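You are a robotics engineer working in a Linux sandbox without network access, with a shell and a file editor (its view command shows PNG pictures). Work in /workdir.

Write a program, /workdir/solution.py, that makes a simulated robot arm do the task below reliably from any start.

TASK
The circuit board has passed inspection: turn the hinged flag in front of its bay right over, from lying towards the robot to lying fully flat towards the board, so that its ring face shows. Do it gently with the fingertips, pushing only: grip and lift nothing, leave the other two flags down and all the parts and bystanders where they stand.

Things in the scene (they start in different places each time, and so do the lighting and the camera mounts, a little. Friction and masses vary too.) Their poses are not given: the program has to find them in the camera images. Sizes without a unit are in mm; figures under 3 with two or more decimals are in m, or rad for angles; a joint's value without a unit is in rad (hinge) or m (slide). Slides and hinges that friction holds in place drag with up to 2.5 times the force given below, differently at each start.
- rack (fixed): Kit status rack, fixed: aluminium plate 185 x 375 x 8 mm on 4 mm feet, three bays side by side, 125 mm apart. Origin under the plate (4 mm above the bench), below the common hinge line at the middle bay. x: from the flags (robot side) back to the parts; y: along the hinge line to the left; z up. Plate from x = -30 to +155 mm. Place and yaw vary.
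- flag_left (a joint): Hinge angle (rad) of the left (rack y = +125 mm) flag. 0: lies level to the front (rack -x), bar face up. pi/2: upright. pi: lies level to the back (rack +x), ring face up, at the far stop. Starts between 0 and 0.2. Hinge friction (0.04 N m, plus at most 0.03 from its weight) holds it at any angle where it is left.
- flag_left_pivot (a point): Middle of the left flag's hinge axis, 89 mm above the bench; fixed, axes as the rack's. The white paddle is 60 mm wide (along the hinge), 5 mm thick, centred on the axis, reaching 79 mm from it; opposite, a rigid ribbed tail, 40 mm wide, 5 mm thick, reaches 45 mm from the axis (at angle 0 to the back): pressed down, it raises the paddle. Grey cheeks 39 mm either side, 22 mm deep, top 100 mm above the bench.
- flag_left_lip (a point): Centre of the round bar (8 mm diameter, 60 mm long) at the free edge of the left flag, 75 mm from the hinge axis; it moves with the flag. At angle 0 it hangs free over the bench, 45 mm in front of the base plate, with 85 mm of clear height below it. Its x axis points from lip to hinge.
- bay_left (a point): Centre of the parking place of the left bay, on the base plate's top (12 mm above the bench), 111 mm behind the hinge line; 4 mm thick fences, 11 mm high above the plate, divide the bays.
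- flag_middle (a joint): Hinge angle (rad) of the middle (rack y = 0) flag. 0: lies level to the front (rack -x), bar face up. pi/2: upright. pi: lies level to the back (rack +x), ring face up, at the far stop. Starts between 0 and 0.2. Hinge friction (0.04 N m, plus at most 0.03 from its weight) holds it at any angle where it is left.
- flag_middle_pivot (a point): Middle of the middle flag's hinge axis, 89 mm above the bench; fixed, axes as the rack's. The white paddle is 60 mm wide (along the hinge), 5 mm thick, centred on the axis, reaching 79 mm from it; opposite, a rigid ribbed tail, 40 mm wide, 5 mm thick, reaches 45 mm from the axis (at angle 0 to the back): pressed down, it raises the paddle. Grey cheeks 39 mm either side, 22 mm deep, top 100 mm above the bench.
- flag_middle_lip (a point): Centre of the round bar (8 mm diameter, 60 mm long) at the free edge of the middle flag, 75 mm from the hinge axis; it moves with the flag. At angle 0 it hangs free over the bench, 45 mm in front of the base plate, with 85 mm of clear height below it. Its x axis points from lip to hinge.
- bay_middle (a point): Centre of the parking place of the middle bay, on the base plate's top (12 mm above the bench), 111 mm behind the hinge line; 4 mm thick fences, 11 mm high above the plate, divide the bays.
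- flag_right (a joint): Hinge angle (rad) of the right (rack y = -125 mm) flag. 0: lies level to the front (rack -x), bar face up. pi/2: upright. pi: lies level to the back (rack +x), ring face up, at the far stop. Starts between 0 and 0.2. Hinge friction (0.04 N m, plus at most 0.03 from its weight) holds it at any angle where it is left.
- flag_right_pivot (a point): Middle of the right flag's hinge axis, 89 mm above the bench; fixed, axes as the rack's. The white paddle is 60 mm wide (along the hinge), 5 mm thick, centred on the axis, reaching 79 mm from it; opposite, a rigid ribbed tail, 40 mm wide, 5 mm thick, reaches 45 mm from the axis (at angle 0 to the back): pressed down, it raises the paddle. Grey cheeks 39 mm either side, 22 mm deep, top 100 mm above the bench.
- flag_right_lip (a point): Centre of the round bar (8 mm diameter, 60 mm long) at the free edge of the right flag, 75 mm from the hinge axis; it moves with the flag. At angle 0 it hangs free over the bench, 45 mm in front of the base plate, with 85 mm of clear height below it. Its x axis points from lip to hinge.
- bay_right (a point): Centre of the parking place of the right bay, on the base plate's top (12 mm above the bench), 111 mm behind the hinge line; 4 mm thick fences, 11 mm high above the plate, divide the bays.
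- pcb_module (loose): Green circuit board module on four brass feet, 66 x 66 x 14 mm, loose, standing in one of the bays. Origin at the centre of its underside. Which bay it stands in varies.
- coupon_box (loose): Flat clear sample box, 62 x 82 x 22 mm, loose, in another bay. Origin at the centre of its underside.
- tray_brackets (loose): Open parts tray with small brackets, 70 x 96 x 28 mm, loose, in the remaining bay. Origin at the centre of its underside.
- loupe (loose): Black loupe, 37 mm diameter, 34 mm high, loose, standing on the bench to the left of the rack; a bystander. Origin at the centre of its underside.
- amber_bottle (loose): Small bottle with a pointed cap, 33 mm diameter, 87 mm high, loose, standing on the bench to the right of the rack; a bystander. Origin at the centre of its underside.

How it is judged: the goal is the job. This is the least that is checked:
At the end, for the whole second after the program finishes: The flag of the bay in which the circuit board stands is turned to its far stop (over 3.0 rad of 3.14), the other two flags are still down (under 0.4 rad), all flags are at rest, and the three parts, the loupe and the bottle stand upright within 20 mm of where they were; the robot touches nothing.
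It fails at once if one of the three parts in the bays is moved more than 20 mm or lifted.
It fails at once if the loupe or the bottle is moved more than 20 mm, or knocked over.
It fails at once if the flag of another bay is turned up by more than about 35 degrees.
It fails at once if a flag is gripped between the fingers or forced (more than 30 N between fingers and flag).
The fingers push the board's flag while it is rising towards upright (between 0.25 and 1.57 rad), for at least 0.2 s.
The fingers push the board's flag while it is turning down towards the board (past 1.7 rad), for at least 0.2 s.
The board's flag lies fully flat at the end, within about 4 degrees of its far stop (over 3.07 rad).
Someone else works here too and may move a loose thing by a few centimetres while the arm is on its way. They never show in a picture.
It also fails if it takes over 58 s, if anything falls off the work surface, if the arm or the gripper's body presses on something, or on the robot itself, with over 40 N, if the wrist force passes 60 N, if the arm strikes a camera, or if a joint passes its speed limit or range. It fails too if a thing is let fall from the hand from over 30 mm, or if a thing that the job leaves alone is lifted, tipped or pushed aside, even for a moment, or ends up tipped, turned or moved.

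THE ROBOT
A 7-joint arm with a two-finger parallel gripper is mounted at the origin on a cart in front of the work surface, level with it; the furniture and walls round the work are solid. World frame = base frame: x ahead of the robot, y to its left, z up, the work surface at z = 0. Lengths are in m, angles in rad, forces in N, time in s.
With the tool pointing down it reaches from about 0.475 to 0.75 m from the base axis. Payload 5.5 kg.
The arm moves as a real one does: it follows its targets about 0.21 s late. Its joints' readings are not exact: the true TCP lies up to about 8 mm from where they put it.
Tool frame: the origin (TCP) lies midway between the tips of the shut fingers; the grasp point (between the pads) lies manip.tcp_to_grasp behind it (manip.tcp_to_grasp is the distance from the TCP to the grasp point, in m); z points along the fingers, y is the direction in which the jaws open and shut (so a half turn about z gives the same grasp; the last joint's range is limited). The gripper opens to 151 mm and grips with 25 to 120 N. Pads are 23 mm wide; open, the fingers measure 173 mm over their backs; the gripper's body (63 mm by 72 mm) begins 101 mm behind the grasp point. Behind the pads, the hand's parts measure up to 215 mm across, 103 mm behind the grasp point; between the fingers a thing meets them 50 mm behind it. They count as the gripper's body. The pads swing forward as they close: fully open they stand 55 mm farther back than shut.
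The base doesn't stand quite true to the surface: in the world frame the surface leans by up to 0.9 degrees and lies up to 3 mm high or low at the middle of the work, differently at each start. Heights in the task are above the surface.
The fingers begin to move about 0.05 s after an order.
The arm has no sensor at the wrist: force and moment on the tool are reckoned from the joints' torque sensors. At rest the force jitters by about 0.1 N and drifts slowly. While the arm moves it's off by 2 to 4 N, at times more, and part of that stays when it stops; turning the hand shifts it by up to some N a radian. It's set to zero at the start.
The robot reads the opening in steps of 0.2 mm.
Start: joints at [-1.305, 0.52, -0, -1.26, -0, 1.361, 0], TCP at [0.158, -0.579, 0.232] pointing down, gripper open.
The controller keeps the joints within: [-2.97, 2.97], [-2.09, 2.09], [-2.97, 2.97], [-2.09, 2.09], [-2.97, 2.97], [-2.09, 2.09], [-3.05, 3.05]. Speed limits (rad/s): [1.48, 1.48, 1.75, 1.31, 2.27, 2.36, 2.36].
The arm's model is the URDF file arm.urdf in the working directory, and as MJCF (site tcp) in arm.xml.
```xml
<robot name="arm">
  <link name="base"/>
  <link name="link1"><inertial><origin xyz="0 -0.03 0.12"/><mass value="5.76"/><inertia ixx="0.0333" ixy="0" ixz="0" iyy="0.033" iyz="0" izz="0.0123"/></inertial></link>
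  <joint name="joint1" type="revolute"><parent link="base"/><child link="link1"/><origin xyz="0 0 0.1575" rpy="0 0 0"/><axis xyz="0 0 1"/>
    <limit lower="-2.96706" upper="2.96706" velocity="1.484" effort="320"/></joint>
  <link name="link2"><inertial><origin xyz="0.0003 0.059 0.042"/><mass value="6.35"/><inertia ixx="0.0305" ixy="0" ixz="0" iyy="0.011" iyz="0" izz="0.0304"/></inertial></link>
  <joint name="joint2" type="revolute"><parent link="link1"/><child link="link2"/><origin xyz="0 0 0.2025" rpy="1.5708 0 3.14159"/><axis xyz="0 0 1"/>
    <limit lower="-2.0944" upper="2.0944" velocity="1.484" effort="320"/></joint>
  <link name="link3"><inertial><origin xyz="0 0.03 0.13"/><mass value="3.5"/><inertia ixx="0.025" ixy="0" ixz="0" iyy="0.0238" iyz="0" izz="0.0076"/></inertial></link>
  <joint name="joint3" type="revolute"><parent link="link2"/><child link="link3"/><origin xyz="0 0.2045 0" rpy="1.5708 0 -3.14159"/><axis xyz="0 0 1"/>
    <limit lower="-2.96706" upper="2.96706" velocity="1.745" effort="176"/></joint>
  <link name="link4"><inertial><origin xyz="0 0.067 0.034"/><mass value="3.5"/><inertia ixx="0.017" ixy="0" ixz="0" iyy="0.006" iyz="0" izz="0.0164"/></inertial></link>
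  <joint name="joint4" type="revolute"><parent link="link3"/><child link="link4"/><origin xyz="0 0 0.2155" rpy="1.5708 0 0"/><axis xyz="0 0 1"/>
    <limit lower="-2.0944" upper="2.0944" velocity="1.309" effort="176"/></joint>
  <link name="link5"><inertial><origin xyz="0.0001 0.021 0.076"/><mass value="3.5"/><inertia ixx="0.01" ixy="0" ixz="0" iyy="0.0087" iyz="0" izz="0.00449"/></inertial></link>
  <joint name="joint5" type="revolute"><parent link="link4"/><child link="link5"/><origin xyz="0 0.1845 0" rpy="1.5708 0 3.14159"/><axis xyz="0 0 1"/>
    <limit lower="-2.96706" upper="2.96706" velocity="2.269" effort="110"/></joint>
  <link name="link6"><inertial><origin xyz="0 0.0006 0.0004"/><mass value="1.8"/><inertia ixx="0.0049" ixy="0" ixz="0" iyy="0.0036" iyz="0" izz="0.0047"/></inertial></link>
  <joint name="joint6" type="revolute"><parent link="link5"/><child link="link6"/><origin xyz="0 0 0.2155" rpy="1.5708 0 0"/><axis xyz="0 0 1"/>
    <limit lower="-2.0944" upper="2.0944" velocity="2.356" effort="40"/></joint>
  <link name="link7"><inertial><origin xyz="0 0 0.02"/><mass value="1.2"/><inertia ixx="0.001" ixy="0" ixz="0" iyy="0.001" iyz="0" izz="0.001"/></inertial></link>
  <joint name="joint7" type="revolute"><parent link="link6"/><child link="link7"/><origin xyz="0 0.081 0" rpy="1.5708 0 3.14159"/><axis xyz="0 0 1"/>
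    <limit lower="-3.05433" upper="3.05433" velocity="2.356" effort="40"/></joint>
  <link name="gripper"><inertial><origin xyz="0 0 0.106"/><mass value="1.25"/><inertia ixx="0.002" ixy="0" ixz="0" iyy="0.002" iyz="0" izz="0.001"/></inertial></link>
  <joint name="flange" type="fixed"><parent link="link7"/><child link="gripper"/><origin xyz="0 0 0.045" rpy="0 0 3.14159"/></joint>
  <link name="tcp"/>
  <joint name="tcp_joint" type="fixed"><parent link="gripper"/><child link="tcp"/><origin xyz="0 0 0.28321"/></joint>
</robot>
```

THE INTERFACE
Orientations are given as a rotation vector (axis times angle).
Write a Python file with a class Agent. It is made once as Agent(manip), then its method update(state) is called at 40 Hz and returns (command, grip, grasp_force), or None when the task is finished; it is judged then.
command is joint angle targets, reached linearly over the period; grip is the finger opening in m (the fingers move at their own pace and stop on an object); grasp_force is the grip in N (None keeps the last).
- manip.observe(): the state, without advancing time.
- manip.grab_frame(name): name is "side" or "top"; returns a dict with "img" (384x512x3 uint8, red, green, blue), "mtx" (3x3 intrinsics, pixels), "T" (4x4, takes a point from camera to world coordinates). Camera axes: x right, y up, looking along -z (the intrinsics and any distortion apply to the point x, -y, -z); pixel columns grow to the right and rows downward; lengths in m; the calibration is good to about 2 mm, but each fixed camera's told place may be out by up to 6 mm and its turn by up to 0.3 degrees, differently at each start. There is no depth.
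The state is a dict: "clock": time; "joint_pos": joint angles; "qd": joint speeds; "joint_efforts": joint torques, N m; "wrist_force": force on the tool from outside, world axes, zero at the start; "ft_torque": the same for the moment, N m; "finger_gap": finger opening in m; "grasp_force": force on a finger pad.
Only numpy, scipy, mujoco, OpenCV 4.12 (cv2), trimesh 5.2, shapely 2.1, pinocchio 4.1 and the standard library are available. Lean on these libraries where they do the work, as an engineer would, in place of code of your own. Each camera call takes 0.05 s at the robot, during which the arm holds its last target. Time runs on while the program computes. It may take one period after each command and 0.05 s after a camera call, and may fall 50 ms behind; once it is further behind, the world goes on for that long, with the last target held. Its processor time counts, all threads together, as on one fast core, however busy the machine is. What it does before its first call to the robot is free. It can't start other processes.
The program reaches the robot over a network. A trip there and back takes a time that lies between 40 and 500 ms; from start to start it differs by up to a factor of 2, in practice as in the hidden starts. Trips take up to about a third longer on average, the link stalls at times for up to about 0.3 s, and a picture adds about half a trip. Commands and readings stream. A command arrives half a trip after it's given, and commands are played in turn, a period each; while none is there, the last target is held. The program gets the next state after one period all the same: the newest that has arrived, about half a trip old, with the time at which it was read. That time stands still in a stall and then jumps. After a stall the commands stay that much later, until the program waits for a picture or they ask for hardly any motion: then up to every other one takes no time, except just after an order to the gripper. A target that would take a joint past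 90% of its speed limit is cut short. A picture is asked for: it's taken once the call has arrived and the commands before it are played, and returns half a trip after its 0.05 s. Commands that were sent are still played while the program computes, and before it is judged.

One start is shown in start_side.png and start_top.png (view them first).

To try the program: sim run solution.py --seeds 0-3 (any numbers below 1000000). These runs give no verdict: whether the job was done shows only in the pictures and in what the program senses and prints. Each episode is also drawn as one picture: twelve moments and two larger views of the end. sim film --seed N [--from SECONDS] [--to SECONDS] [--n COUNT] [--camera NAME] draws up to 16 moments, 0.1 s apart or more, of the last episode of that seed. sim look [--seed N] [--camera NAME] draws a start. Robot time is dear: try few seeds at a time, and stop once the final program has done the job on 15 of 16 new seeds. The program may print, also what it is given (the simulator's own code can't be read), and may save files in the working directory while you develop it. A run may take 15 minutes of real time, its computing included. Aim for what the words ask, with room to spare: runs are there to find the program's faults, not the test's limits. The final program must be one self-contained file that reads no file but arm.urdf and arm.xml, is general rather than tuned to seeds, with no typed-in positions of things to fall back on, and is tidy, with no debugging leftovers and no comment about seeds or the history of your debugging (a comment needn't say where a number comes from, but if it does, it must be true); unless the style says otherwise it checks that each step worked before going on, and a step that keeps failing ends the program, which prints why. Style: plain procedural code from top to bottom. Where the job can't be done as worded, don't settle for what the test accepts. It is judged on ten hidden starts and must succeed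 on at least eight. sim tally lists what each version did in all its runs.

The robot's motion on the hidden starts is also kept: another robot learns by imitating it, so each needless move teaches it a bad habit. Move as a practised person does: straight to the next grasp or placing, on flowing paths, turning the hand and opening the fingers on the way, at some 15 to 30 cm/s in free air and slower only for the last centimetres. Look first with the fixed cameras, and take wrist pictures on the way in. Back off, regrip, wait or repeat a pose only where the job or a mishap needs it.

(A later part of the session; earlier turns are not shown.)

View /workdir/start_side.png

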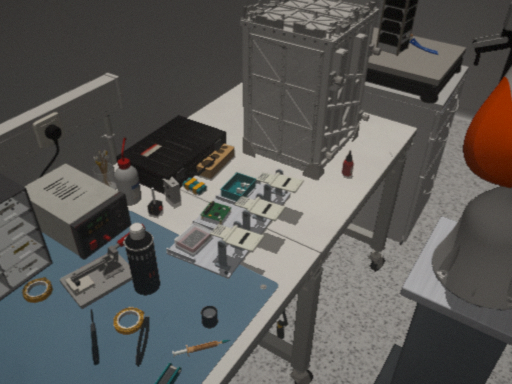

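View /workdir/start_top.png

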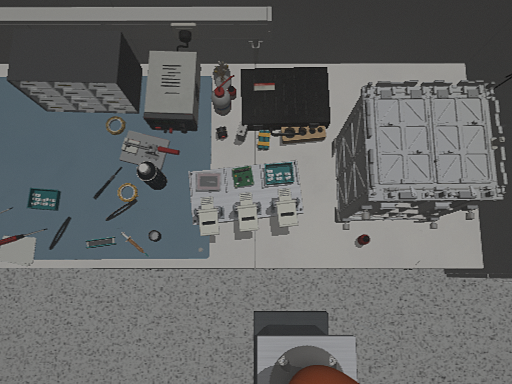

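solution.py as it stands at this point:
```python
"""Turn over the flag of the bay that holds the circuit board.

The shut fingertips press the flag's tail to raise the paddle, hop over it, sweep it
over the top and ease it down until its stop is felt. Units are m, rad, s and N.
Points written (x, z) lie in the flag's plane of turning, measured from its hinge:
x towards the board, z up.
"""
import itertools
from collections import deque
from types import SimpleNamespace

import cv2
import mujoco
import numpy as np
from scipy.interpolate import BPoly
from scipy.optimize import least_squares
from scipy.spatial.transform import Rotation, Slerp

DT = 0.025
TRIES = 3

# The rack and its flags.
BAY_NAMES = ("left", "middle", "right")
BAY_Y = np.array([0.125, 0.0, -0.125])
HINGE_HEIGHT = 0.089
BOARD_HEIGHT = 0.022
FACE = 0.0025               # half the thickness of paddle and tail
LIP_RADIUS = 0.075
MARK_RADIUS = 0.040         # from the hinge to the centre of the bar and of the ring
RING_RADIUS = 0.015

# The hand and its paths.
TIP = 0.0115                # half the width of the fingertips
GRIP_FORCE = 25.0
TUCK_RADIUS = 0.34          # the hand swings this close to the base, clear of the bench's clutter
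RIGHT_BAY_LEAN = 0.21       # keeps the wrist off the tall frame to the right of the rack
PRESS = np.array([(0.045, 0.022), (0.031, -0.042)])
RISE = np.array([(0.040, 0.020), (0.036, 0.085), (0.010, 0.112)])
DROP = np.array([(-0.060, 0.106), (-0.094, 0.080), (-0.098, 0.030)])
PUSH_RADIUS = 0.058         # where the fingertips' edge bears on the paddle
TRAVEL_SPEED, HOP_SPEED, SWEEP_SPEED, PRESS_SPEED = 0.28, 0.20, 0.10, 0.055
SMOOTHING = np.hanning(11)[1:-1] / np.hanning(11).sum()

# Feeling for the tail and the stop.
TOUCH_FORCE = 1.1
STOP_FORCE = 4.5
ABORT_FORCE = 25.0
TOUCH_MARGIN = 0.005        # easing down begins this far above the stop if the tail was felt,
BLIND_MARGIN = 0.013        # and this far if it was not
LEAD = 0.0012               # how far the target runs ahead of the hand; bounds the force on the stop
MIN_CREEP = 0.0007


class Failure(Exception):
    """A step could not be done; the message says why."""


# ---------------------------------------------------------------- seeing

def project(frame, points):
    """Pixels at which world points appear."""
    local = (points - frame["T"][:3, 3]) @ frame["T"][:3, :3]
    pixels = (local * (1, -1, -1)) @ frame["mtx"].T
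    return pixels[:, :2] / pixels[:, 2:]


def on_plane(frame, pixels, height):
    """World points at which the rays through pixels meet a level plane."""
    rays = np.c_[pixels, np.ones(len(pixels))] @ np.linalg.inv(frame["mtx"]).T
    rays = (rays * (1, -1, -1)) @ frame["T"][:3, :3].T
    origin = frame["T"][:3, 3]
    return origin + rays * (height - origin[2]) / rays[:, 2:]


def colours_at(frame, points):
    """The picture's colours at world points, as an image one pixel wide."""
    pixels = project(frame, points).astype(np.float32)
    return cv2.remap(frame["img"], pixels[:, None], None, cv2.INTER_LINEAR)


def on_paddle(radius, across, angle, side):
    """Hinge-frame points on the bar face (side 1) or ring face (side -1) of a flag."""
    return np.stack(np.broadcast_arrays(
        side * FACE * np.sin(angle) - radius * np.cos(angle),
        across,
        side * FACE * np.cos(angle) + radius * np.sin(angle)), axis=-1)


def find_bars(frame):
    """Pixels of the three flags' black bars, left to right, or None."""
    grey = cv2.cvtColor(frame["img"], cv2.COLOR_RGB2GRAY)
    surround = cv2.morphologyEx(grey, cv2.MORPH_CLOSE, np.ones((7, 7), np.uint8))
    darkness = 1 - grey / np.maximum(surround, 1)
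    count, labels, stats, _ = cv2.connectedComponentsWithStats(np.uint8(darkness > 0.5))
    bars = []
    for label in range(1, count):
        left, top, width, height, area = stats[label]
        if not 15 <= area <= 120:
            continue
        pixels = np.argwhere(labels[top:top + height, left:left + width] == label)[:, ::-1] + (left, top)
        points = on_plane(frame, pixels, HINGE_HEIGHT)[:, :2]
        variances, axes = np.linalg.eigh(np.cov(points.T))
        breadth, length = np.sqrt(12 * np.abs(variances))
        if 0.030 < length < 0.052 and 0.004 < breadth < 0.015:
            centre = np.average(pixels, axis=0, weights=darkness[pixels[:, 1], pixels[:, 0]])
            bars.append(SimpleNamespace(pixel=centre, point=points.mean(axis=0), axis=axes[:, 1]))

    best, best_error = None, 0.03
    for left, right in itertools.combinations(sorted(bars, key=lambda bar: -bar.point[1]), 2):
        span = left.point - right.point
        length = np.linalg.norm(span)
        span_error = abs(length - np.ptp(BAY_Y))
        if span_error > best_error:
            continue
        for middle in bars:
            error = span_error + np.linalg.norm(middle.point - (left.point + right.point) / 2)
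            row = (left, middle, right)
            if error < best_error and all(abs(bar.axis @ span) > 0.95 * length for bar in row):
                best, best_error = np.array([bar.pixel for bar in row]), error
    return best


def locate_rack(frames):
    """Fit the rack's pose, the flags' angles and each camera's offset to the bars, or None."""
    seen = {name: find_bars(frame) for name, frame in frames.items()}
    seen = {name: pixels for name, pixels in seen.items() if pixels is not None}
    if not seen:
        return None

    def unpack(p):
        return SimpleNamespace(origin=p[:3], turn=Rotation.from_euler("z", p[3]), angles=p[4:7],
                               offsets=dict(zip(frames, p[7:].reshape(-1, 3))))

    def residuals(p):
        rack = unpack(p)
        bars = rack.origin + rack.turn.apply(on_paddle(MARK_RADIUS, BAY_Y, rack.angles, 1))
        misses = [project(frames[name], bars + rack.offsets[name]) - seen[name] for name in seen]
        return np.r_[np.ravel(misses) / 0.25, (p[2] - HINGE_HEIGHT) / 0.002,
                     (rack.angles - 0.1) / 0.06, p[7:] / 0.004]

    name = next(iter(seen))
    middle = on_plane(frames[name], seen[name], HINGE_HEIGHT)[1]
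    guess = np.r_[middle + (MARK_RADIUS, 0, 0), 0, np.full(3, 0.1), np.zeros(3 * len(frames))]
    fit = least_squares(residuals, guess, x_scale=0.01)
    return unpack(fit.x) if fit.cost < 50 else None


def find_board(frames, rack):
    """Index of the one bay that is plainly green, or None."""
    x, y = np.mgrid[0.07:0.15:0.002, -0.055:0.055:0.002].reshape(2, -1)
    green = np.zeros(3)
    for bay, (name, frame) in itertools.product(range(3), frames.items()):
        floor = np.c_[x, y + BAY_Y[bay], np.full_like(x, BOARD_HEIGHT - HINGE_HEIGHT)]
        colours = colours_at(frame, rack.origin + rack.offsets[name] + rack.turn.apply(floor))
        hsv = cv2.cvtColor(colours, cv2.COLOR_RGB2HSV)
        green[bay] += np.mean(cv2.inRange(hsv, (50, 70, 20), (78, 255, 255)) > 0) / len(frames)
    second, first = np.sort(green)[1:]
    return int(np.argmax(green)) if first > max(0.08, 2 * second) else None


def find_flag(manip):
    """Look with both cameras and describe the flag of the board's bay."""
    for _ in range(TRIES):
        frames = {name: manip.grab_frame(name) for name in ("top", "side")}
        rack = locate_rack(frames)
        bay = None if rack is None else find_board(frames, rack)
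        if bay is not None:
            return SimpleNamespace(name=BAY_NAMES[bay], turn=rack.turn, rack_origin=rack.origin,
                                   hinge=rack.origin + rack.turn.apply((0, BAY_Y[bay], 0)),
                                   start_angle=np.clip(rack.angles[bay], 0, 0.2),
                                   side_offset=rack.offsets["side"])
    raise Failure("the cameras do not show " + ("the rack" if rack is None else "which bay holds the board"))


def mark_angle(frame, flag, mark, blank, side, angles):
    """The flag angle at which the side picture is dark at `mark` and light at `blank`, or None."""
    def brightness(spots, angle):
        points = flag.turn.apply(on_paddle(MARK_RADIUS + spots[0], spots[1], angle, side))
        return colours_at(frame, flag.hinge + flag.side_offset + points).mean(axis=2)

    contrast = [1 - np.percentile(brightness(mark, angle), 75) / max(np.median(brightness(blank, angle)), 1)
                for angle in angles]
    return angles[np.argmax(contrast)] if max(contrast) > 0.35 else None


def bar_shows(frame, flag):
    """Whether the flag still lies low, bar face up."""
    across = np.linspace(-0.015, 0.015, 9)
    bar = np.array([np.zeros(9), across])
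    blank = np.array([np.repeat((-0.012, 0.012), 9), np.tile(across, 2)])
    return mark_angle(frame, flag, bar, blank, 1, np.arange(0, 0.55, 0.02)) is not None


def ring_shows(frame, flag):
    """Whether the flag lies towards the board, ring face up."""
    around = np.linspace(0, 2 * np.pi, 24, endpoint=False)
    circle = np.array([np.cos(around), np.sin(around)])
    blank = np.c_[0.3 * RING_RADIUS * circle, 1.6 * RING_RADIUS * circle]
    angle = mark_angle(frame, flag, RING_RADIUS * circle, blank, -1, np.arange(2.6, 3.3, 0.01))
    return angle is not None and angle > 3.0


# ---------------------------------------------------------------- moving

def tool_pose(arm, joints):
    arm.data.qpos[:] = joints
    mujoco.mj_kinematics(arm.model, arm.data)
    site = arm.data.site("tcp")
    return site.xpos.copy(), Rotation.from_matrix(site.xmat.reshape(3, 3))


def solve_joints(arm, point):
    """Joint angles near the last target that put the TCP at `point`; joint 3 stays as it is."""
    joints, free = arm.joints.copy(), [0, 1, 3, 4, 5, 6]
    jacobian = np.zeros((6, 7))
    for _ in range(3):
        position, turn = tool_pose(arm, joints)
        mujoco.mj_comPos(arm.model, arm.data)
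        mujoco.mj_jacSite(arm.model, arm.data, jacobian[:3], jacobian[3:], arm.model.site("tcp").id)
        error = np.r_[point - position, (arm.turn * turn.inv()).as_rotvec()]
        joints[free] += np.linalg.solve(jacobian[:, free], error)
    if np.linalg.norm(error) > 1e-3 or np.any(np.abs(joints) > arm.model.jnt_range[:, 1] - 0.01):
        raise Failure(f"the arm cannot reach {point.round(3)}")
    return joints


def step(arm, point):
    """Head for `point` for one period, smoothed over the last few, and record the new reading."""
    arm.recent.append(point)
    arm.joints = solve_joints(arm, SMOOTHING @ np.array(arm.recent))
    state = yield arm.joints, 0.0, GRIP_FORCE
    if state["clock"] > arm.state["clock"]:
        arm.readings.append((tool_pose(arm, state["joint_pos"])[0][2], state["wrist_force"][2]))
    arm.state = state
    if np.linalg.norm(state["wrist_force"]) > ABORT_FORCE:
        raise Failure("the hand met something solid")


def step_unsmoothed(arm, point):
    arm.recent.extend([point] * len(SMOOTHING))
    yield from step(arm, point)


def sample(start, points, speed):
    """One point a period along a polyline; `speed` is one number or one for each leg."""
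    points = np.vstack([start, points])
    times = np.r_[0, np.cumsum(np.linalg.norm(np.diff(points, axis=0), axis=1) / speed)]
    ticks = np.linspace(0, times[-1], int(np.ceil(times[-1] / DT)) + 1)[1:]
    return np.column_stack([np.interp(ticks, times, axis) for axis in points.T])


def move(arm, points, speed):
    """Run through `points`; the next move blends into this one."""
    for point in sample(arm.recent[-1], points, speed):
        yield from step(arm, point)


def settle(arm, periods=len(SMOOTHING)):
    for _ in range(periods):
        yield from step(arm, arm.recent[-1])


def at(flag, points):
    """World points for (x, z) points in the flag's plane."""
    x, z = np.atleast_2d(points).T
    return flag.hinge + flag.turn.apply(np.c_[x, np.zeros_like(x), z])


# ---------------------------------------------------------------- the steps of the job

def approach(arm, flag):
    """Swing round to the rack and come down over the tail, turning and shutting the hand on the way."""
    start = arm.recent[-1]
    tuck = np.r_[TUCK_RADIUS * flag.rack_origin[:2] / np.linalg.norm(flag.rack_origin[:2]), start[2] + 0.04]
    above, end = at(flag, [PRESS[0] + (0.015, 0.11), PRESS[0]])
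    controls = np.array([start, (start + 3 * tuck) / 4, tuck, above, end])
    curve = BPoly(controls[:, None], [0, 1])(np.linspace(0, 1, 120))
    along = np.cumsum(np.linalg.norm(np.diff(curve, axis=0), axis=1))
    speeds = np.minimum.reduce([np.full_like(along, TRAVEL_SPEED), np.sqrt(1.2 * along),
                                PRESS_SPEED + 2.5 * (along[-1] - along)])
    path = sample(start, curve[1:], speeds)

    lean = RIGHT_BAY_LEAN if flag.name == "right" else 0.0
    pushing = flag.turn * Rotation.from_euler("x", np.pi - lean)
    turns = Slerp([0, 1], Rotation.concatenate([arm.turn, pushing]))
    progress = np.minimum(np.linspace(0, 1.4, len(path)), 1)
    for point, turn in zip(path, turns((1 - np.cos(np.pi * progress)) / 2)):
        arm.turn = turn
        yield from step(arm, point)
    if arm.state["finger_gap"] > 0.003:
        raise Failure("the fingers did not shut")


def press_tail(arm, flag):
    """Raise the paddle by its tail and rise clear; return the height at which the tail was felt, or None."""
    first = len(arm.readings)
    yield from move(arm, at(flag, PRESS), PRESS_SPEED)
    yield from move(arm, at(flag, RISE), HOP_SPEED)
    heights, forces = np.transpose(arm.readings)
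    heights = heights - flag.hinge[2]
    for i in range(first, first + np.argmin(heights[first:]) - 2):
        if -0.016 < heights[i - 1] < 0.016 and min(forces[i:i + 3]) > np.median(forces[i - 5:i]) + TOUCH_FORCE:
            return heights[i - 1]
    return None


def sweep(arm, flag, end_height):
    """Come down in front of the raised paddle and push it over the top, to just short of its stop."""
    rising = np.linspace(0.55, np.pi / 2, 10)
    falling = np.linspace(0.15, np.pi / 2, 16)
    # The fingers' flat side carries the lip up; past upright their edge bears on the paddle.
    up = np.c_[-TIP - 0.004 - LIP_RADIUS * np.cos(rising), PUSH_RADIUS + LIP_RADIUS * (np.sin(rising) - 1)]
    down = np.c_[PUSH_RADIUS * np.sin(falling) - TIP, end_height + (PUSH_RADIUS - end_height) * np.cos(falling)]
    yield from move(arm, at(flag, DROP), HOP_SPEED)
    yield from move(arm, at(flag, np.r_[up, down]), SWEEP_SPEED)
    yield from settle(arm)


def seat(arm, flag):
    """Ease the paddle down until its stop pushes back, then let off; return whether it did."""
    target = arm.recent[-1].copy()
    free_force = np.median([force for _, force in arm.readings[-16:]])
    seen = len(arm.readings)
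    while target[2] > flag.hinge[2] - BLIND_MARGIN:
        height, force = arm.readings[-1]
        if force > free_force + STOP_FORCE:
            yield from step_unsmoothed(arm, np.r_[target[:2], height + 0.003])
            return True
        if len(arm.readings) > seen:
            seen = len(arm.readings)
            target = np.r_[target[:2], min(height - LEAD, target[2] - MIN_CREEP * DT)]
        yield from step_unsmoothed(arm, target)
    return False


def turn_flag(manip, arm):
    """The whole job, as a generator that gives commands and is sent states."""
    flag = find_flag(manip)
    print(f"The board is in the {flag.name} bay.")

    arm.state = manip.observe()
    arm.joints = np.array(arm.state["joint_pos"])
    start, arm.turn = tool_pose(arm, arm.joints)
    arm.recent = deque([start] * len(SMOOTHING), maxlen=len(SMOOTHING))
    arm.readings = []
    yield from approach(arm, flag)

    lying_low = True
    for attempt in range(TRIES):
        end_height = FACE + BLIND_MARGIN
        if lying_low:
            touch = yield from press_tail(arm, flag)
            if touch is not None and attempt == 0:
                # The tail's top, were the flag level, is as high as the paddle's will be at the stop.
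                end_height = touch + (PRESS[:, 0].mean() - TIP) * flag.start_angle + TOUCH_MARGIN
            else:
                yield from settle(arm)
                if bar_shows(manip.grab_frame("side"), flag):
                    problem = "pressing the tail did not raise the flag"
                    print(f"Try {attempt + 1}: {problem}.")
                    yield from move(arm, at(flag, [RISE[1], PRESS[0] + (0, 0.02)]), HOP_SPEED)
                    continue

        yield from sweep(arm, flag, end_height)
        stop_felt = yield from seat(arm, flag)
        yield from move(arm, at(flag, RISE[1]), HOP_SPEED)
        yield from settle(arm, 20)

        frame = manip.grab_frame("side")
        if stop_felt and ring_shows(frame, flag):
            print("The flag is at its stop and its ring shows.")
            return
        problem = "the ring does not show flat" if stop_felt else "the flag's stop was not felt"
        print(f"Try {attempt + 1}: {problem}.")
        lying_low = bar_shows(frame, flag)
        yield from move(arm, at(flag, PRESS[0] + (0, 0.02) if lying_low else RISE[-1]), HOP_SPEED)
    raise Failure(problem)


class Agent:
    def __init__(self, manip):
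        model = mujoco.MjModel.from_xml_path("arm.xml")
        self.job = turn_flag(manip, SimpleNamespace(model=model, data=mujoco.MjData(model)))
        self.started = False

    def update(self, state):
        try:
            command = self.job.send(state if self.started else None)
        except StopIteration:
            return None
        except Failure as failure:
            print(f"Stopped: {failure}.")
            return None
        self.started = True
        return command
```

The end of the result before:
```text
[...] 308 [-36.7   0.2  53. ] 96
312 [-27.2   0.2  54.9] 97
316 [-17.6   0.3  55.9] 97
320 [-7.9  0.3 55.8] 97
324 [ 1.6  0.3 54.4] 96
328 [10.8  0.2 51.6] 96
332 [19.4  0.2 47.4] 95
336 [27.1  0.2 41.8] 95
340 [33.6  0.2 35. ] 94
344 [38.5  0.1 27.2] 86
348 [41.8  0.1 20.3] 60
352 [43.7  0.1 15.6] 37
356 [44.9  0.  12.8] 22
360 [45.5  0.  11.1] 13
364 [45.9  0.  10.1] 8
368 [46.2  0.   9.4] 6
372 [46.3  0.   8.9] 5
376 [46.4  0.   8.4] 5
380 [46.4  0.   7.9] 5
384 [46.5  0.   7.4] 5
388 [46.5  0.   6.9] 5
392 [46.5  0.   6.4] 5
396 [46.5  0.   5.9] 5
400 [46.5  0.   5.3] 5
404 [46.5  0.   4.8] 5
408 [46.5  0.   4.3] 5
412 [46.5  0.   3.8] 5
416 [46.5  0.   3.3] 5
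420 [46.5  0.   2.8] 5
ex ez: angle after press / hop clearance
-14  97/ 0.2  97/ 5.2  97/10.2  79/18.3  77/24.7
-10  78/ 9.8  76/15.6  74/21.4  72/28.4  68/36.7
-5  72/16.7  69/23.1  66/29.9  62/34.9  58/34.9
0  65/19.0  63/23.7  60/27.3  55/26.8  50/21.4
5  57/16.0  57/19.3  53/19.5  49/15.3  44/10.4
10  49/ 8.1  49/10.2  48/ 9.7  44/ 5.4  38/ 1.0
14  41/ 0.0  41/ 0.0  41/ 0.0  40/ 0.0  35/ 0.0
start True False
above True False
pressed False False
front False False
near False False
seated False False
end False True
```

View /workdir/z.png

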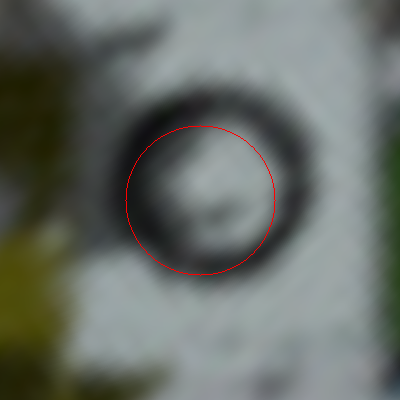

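```bash
cd /workdir; python3 - <<'E'
s=open('solution.py').read()
s=s.replace("RING_RADIUS = 0.015","RING_RADIUS = 0.0165").replace("(0.031, -0.042)","(0.030, -0.047)")
s=s.replace("[(-0.060, 0.106), (-0.094, 0.080), (-0.098, 0.030)]","[(-0.065, 0.106), (-0.100, 0.080), (-0.102, 0.028)]")
s=s.replace("np.arange(2.6, 3.3, 0.01)","np.arange(2.6, 3.35, 0.01)").replace("angle > 3.0","angle > 2.95").replace("1.6 * RING_RADIUS","1.45 * RING_RADIUS")
open('solution.py','w').write(s)
E
cat > tail.txt <<'E'


import pickle as _p, time as _t, os as _o
_L=dict(log=[],ev=[],frames=[])
def _wrap(name):
    f=globals()[name]
    def g(arm,flag,*a):
        _L['ev'].append((name,len(_L['log']),a));_L['flag']=flag
        r=yield from f(arm,flag,*a)
        _L['ev'].append((name+'_end',len(_L['log']),r));return r
    globals()[name]=g
for _n in ('approach','press_tail','sweep','seat'): _wrap(_n)
_A=Agent
class Agent(_A):
    def __init__(s,m):
        class M:
            def observe(_): return m.observe()
            def grab_frame(_,n):
                f=m.grab_frame(n);_L['frames'].append((n,f));return f
        super().__init__(M())
    def update(s,st):
        c=super().update(st);_L['log'].append((st,c))
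        if c is None:
            f='/workdir/data/r_%d_%d.pkl'%(_t.time()*1000,_o.getpid());_p.dump(_L,open(f,'wb'));print(f)
        return c
E
cat > an.py <<'E'
import re,os,sys,pickle,numpy as np,mujoco,cv2,solution as S
np.set_printoptions(precision=1,suppress=True,linewidth=200)
m=mujoco.MjModel.from_xml_path('arm.xml');A=S.SimpleNamespace(model=m,data=mujoco.MjData(m))
def get(s):
    L=pickle.load(open('data/run%s.pkl'%s,'rb'));f=L['flag']
    loc=lambda q:f.turn.inv().apply(S.tool_pose(A,q)[0]-f.hinge)*1e3
    t=np.array([a['clock'] for a,c in L['log']]);X=np.array([loc(a['joint_pos']) for a,c in L['log']]);F=np.array([a['wrist_force'] for a,c in L['log']])
    C=np.array([loc(c[0]) for a,c in L['log'][:-1]]);return L,f,t,X,F,C
if __name__=='__main__':
  txt=open('run.log').read();ims=[]
  for blk in re.split(r'\n(?=seed \d+:)',txt):
    a=re.match(r'seed (\d+):.*?(/workdir/data/r_\S+)',blk,re.S)
    if not a: continue
    s=a[1]
    if os.path.exists(a[2]): os.rename(a[2],'data/run%s.pkl'%s)
    L,f,t,X,F,C=get(s);ev={}
    for n,i,r in L['ev']: ev.setdefault(n,(i,r))
    touch=ev['press_tail_end'][1];i0,i1=ev['seat'][0],ev['seat_end'][0]
    k=np.argmin(X[:,2]);stop=X[i1,2];eh=ev['sweep'][1][0]*1e3
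    base=np.median(F[i0-16:i0,2])
    print(s,f.name,'th0 %.2f touch %s start %.1f stop %.1f margin %.1f seat %.1fs peak %.1f bottom'%(f.start_angle,touch and round(touch*1e3,1),eh,stop,eh-stop,t[i1]-t[i0],F[i0:,2].max()-base),X[k],'t0 %.2f'%t[1],'maxgap %.2f'%np.diff(t[1:]).max())
    j=[i for i in range(ev['press_tail'][0],k) if -14<X[i,2]<14 and t[i]>t[i-1]]
    if len(sys.argv)>1: print('   ',' '.join('%.0f:%.1f'%(X[i,2],F[i,2]) for i in j))
    fr=L['frames'][-1][1];u,v=S.project(fr,f.hinge[None])[0].astype(int)
    im=cv2.resize(fr['img'][v-50:v+30,u-50:u+40,::-1],None,fx=5,fy=5,interpolation=cv2.INTER_CUBIC);cv2.putText(im,s,(5,25),0,.9,(0,255,255),2);ims.append(im)
  while len(ims)%4: ims.append(ims[0]*0)
  cv2.imwrite('z.png',np.vstack([np.hstack(ims[i:i+4]) for i in range(0,len(ims),4)]))
E
cat solution.py tail.txt > dev.py; sim run dev.py --seeds 0-3 | tee run.log; python3 an.py v
```

View /workdir/z.png

```text
seed 0: ran (13.16 s)
  peaks (forces smoothed over 0.04 s; joint_speed as a share of its limit): {'wrist_N': 14.08, 'joint_speed': 0.55}
  printed:
    The board is in the middle bay.
    The flag is at its stop and its ring shows.
    /workdir/data/r_1799217613462_1349.pkl
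seed 1: ran (15.17 s)
  peaks (forces smoothed over 0.04 s; joint_speed as a share of its limit): {'wrist_N': 12.56, 'joint_speed': 0.6}
  printed:
    The board is in the left bay.
    The flag is at its stop and its ring shows.
    /workdir/data/r_1799217617965_1350.pkl
seed 2: ran (13.22 s)
  peaks (forces smoothed over 0.04 s; joint_speed as a share of its limit): {'wrist_N': 11.77, 'joint_speed': 0.55}
  printed:
    The board is in the middle bay.
    The flag is at its stop and its ring shows.
    /workdir/data/r_1799217615300_1352.pkl
seed 3: ran (13.04 s)
  peaks (forces smoothed over 0.04 s; joint_speed as a share of its limit): {'wrist_N': 11.1, 'joint_speed': 0.65}
  printed:
    The board is in the right bay.
    The flag is at its stop and its ring shows.
    /workdir/data/r_1799217613814_1354.pkl
seed 0 drawn, picture: /workdir/pics/film_21_0.png
seed 1 drawn, picture: /workdir/pics/film_21_1.png
seed 2 drawn, picture: /workdir/pics/film_21_2.png
seed 3 drawn, picture: /workdir/pics/film_21_3.png
4 run
0 middle th0 0.14 touch -4.5 start 4.0 stop 2.0 margin 2.0 seat 1.2s peak 15.0 bottom [ 31.5   0.  -39.6] t0 0.42 maxgap 0.09
    13:-0.7 11:-0.8 10:-0.6 8:-0.9 7:-0.9 6:-1.2 4:-1.1 3:-1.2 2:-0.7 1:-0.6 -0:-0.7 -2:-0.6 -3:-0.7 -5:-0.2 -6:3.4 -8:3.0 -9:3.4 -10:3.4 -11:3.4 -13:3.0
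1 left th0 0.15 touch -3.6 start 5.3 stop -1.7 margin 6.9 seat 2.8s peak 12.1 bottom [ 31.5   0.  -39.6] t0 0.35 maxgap 0.07
    13:1.2 11:1.3 10:1.5 8:1.2 7:1.3 6:1.7 4:1.4 3:1.6 3:1.5 2:1.5 1:1.1 -2:1.1 -4:1.3 -5:5.7 -6:4.3 -8:4.6 -9:4.4 -10:4.3 -11:4.4 -13:4.8
2 middle th0 0.05 touch -4.8 start 1.5 stop -1.3 margin 2.9 seat 1.4s peak 12.6 bottom [ 31.4  -0.  -39.6] t0 0.38 maxgap 0.17
    14:1.6 13:1.6 4:0.1 3:0.4 2:0.2 1:0.1 1:0.5 -1:1.0 -1:1.1 -2:0.7 -3:0.8 -3:0.7 -5:1.3 -6:3.0 -6:2.8 -8:2.8 -9:2.5 -10:2.9 -11:2.5 -13:2.5
3 right th0 0.13 touch -6.3 start 2.0 stop -1.7 margin 3.7 seat 1.6s peak 11.6 bottom [ 31.5  -0.  -39.6] t0 0.29 maxgap 0.10
    13:-0.8 12:-0.9 10:-0.6 8:-0.5 7:0.1 6:-0.4 5:-0.4 3:-0.7 2:-0.2 0:-0.3 -1:-0.5 -2:-0.7 -4:-0.7 -5:-0.6 -6:-0.7 -8:1.2 -9:1.4 -10:1.8 -11:1.9 -13:1.8 -14:1.8
```

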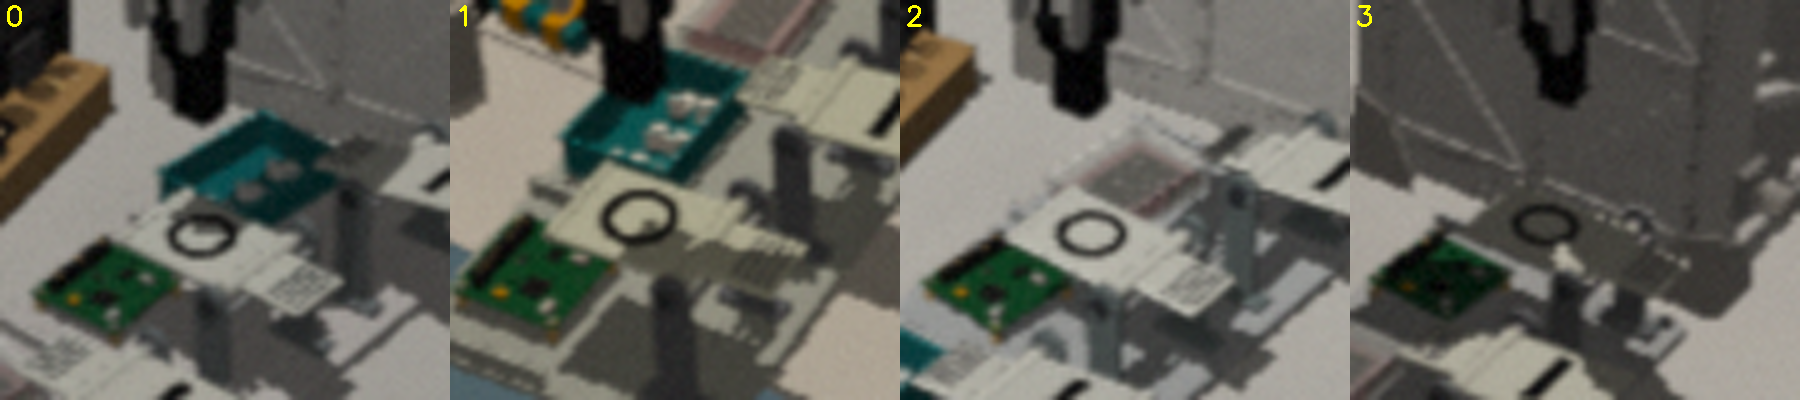

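```bash
cd /workdir; python3 - <<'E'
from an import *
for s in range(4):
    L,f,t,X,F,C=get(s);ev={n:i for n,i,r in L['ev']};i0,i1=ev['seat'],ev['seat_end']
    b=np.median(F[i0-16:i0,2]);print(s,(F[i0:i1+16:2,2]-b))
    print('  max |F-F0| press',np.linalg.norm(F[ev['press_tail']:ev['sweep']]-F[ev['press_tail']+15],axis=1).max().round(1),'sweep',np.linalg.norm(F[ev['sweep']:i0]-F[ev['sweep']+25],axis=1).max().round(1))
p,log,pics=pickle.load(open('data/exp.pkl','rb'))
class M:
    def grab_frame(s,n): return pics['start'][n]
f=S.find_flag(M());fr=pics['end']['side']
P=lambda a:S.project(fr,f.hinge+f.side_offset+f.turn.apply(S.on_paddle(-.035,0,a,-1))[None])[0]
u,v=P(np.pi).round().astype(int);print('px per 0.07 rad',(P(np.pi-.07)-P(np.pi)).round(2).tolist())
g=lambda k:cv2.cvtColor(pics[k]['side']['img'],cv2.COLOR_RGB2GRAY).astype(np.float32)
for k in ('seated','near'):
    W=np.array([[1,0,u-9],[0,1,v-7]],np.float32)
    print(k,(cv2.findTransformECC(g('end')[v-7:v+8,u-9:u+10],g(k),W,cv2.MOTION_TRANSLATION,(3,100,1e-6),None,1)[1][:,2]-(u-9,v-7)).round(2).tolist())
E
sim film --seed 3 --from 3.2 --to 11 --n 16 --camera side
```

View /workdir/pics/film_21_3.png

```text
0 [-0.1 -0.2 -0.2 -0.9 -0.8 -1.1 -0.6 -0.5  0.   0.   0.4  0.6  0.6  0.7  0.9  0.8  0.8  0.6  0.6  0.9  0.7  0.9  0.8  1.1  3.6  6.8  9.8 12.5 15.   4.5 -0.3 -1.4 -2.9]
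  max |F-F0| press 4.6 sweep 2.9
1 [ 0.  -0.9 -1.6 -2.4 -1.8 -1.8 -1.2 -1.  -1.5 -1.4 -1.4 -1.2 -0.9 -1.  -1.2 -1.1 -1.  -1.  -1.  -1.  -1.3 -0.9 -1.1 -1.2 -1.2 -1.1 -1.4 -1.1 -1.5 -1.4 -1.4 -1.  -1.  -1.1 -1.2 -1.1 -1.2 -1.4 -1.4
 -1.5 -1.3 -1.4 -1.4 -1.2 -1.3 -1.4 -1.5 -1.7 -1.2 -1.  -0.9 -1.  -0.5 -0.6  0.4  3.9  5.7  8.9 11.2 11.6 -0.1 -2.8 -3.  -2.8]
  max |F-F0| press 5.6 sweep 3.8
2 [ 0.6  1.2  1.2  0.7  0.8  0.7  0.7  1.1  1.5  1.4  1.1  1.2  1.2  1.4  1.2  0.9  1.1  1.1  1.   1.1  1.1  1.   0.6  0.8  1.1  1.   0.9  0.9  4.6  8.3 11.7 12.6 -0.2 -0.7 -1.  -2.1 -1.5]
  max |F-F0| press 3.7 sweep 3.9
3 [-0.4  0.1 -0.2 -0.7 -0.3 -0.3 -0.3 -0.5 -0.3  0.  -0.2 -0.   0.1  0.1  0.3  0.3  0.2  0.1  0.5  0.2  0.3  0.5  0.4  0.4  0.3  0.6  0.3  0.3  0.1  0.7  3.1  5.6  8.2 10.9  9.  -0.7 -1.2 -1.2 -2.
 -2.2]
  max |F-F0| press 3.6 sweep 4.7
px per 0.07 rad [0.03, 0.72]
seated [-0.03, -0.07]
near [-0.26, 2.0]
picture: /workdir/pics/part_0_3.png
```

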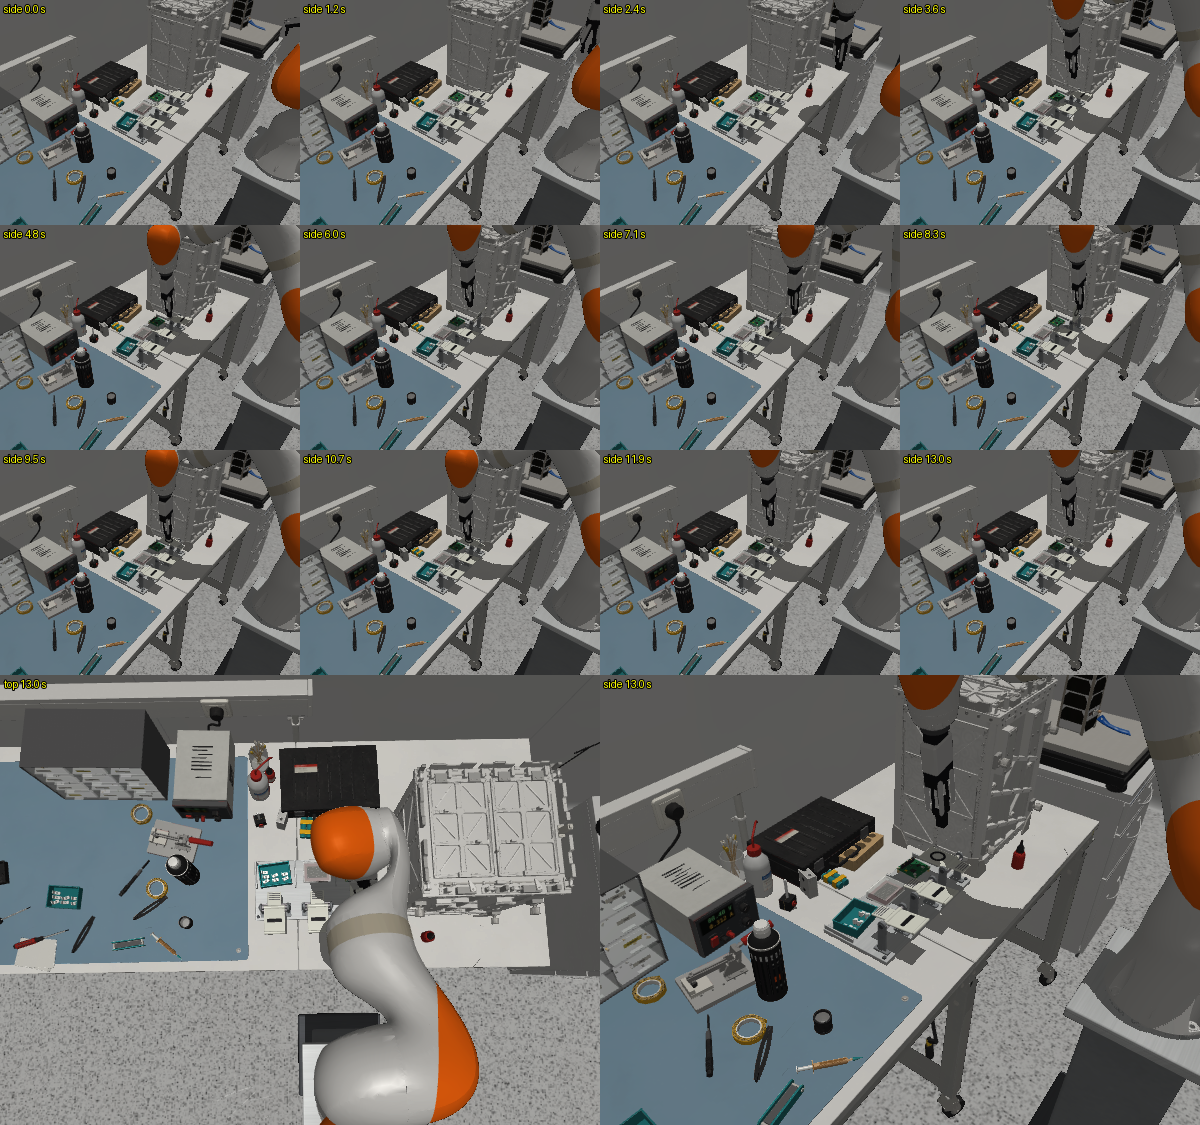

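```bash
cd /workdir; python3 - <<'E'
s=open('solution.py').read()
def rep(a,b):
    global s
    assert s.count(a)==1,a
    s=s.replace(a,b)
rep('''STOP_FORCE = 4.5
ABORT_FORCE = 25.0
TOUCH_MARGIN = 0.005        # easing down begins this far above the stop if the tail was felt,
BLIND_MARGIN = 0.013        # and this far if it was not
LEAD = 0.0012               # how far the target runs ahead of the hand; bounds the force on the stop
MIN_CREEP = 0.0007
''','''STOP_FORCE = 3.5
ABORT_FORCE = 30.0
FEEL_RANGE = 0.018          # tail and stop are sought this far above and below the hinge
TAIL_DROOP = 0.0085         # the most that the tail's first touch can lie below the flat paddle
LEAD = 0.001                # how far the target runs ahead of the hand; limits the force on the stop
MIN_CREEP = 0.0007
''')
rep('''                                   start_angle=np.clip(rack.angles[bay], 0, 0.2),
''','')
rep('''        raise Failure("the hand met something solid")''','''        yield state["joint_pos"], 0.0, GRIP_FORCE
        raise Failure("the hand met something solid")''')
rep('''        if -0.016 < heights[i - 1] < 0.016 and min(forces[i:i + 3]) > np.median(forces[i - 5:i]) + TOUCH_FORCE:
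''','''        jump = min(forces[i:i + 3]) - np.median(forces[i - 5:i])
        if abs(heights[i - 1]) < FEEL_RANGE and jump > TOUCH_FORCE:
''')
rep('''    free_force = np.median([force for _, force in arm.readings[-16:]])
''','')
rep('''flag.hinge[2] - BLIND_MARGIN:
        height, force = arm.readings[-1]
        if force > free_force + STOP_FORCE:
''','''flag.hinge[2] - FEEL_RANGE:
        height, force = arm.readings[-1]
        if force > np.median(arm.readings[-28:-8], axis=0)[1] + STOP_FORCE:
''')
rep("end_height = FACE + BLIND_MARGIN","end_height = FEEL_RANGE")
rep('''                # The tail's top, were the flag level, is as high as the paddle's will be at the stop.
                end_height = touch + (PRESS[:, 0].mean() - TIP) * flag.start_angle + TOUCH_MARGIN
''','''                end_height = touch + TAIL_DROOP
''')
rep("settle(arm, 20)","settle(arm, 14)")
rep("    arm.readings = []\n","    arm.readings = []       # (height of the TCP, upward force on it)\n")
rep("def step_unsmoothed(arm, point):\n",'def step_unsmoothed(arm, point):\n    """Command `point` at once."""\n')
rep("def settle(arm, periods=len(SMOOTHING)):\n",'def settle(arm, periods=len(SMOOTHING)):\n    """Let the last move run out."""\n')
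rep("def tool_pose(arm, joints):\n",'def tool_pose(arm, joints):\n    """Position and orientation of the TCP."""\n')
open('solution.py','w').write(s)
E
cat solution.py tail.txt > dev.py
cat dev.py - > fault.py <<'E'
_pt=press_tail;_se=seat;_n=[0,0]
def press_tail(arm,flag):
    _n[0]+=1
    if _n[0]==1:   # first press misses the tail
        flag=SimpleNamespace(**vars(flag));flag.hinge=flag.hinge+(0,0,.06)
    return (yield from _pt(arm,flag))
def seat(arm,flag):
    _n[1]+=1
    if _n[1]==1: return False   # first seating gives up
    return (yield from _se(arm,flag))
E
sim run fault.py --seeds 11; sim run dev.py --seeds 4-9 | tee run.log | grep -v -e drawn -e pkl -e printed; python3 an.py v
```

View /workdir/z.png

```text
seed 11: ran (26.61 s)
  peaks (forces smoothed over 0.04 s; joint_speed as a share of its limit): {'wrist_N': 7.91, 'joint_speed': 0.67}
  printed:
    The board is in the right bay.
    Try 1: the flag's stop was not felt.
    The flag is at its stop and its ring shows.
    /workdir/data/r_1799217741268_1478.pkl
seed 11 drawn, picture: /workdir/pics/film_22_11.png
1 run
seed 4: ran (14.97 s)
  peaks (forces smoothed over 0.04 s; joint_speed as a share of its limit): {'wrist_N': 9.56, 'joint_speed': 0.58}
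    The board is in the left bay.
    The flag is at its stop and its ring shows.
seed 5: ran (19.34 s)
  peaks (forces smoothed over 0.04 s; joint_speed as a share of its limit): {'wrist_N': 9.37, 'joint_speed': 0.55}
    The board is in the middle bay.
    The flag is at its stop and its ring shows.
seed 6: ran (15.54 s)
  peaks (forces smoothed over 0.04 s; joint_speed as a share of its limit): {'wrist_N': 11.52, 'joint_speed': 0.55}
    The board is in the middle bay.
    The flag is at its stop and its ring shows.
seed 7: ran (34.78 s)
  peaks (forces smoothed over 0.04 s; joint_speed as a share of its limit): {'wrist_N': 11.62, 'joint_speed': 0.68}
    The board is in the right bay.
    Try 1: the ring does not show flat.
    Try 2: the ring does not show flat.
    Try 3: the ring does not show flat.
    Stopped: the ring does not show flat.
seed 8: ran (14.96 s)
  peaks (forces smoothed over 0.04 s; joint_speed as a share of its limit): {'wrist_N': 9.63, 'joint_speed': 0.58}
    The board is in the middle bay.
    The flag is at its stop and its ring shows.
seed 9: ran (13.78 s)
  peaks (forces smoothed over 0.04 s; joint_speed as a share of its limit): {'wrist_N': 10.99, 'joint_speed': 0.56}
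    The board is in the left bay.
    The flag is at its stop and its ring shows.
6 run
Traceback (most recent call last):
  File "/workdir/an.py", line 21, in <module>
    print(s,f.name,'th0 %.2f touch %s start %.1f stop %.1f margin %.1f seat %.1fs peak %.1f bottom'%(f.start_angle,touch and round(touch*1e3,1),eh,stop,eh-stop,t[i1]-t[i0],F[i0:,2].max()-base),X[k],'t0 %.2f'%t[1],'maxgap %.2f'%np.diff(t[1:]).max())
                                                                                                     ^^^^^^^^^^^^^
AttributeError: 'types.SimpleNamespace' object has no attribute 'start_angle'
```

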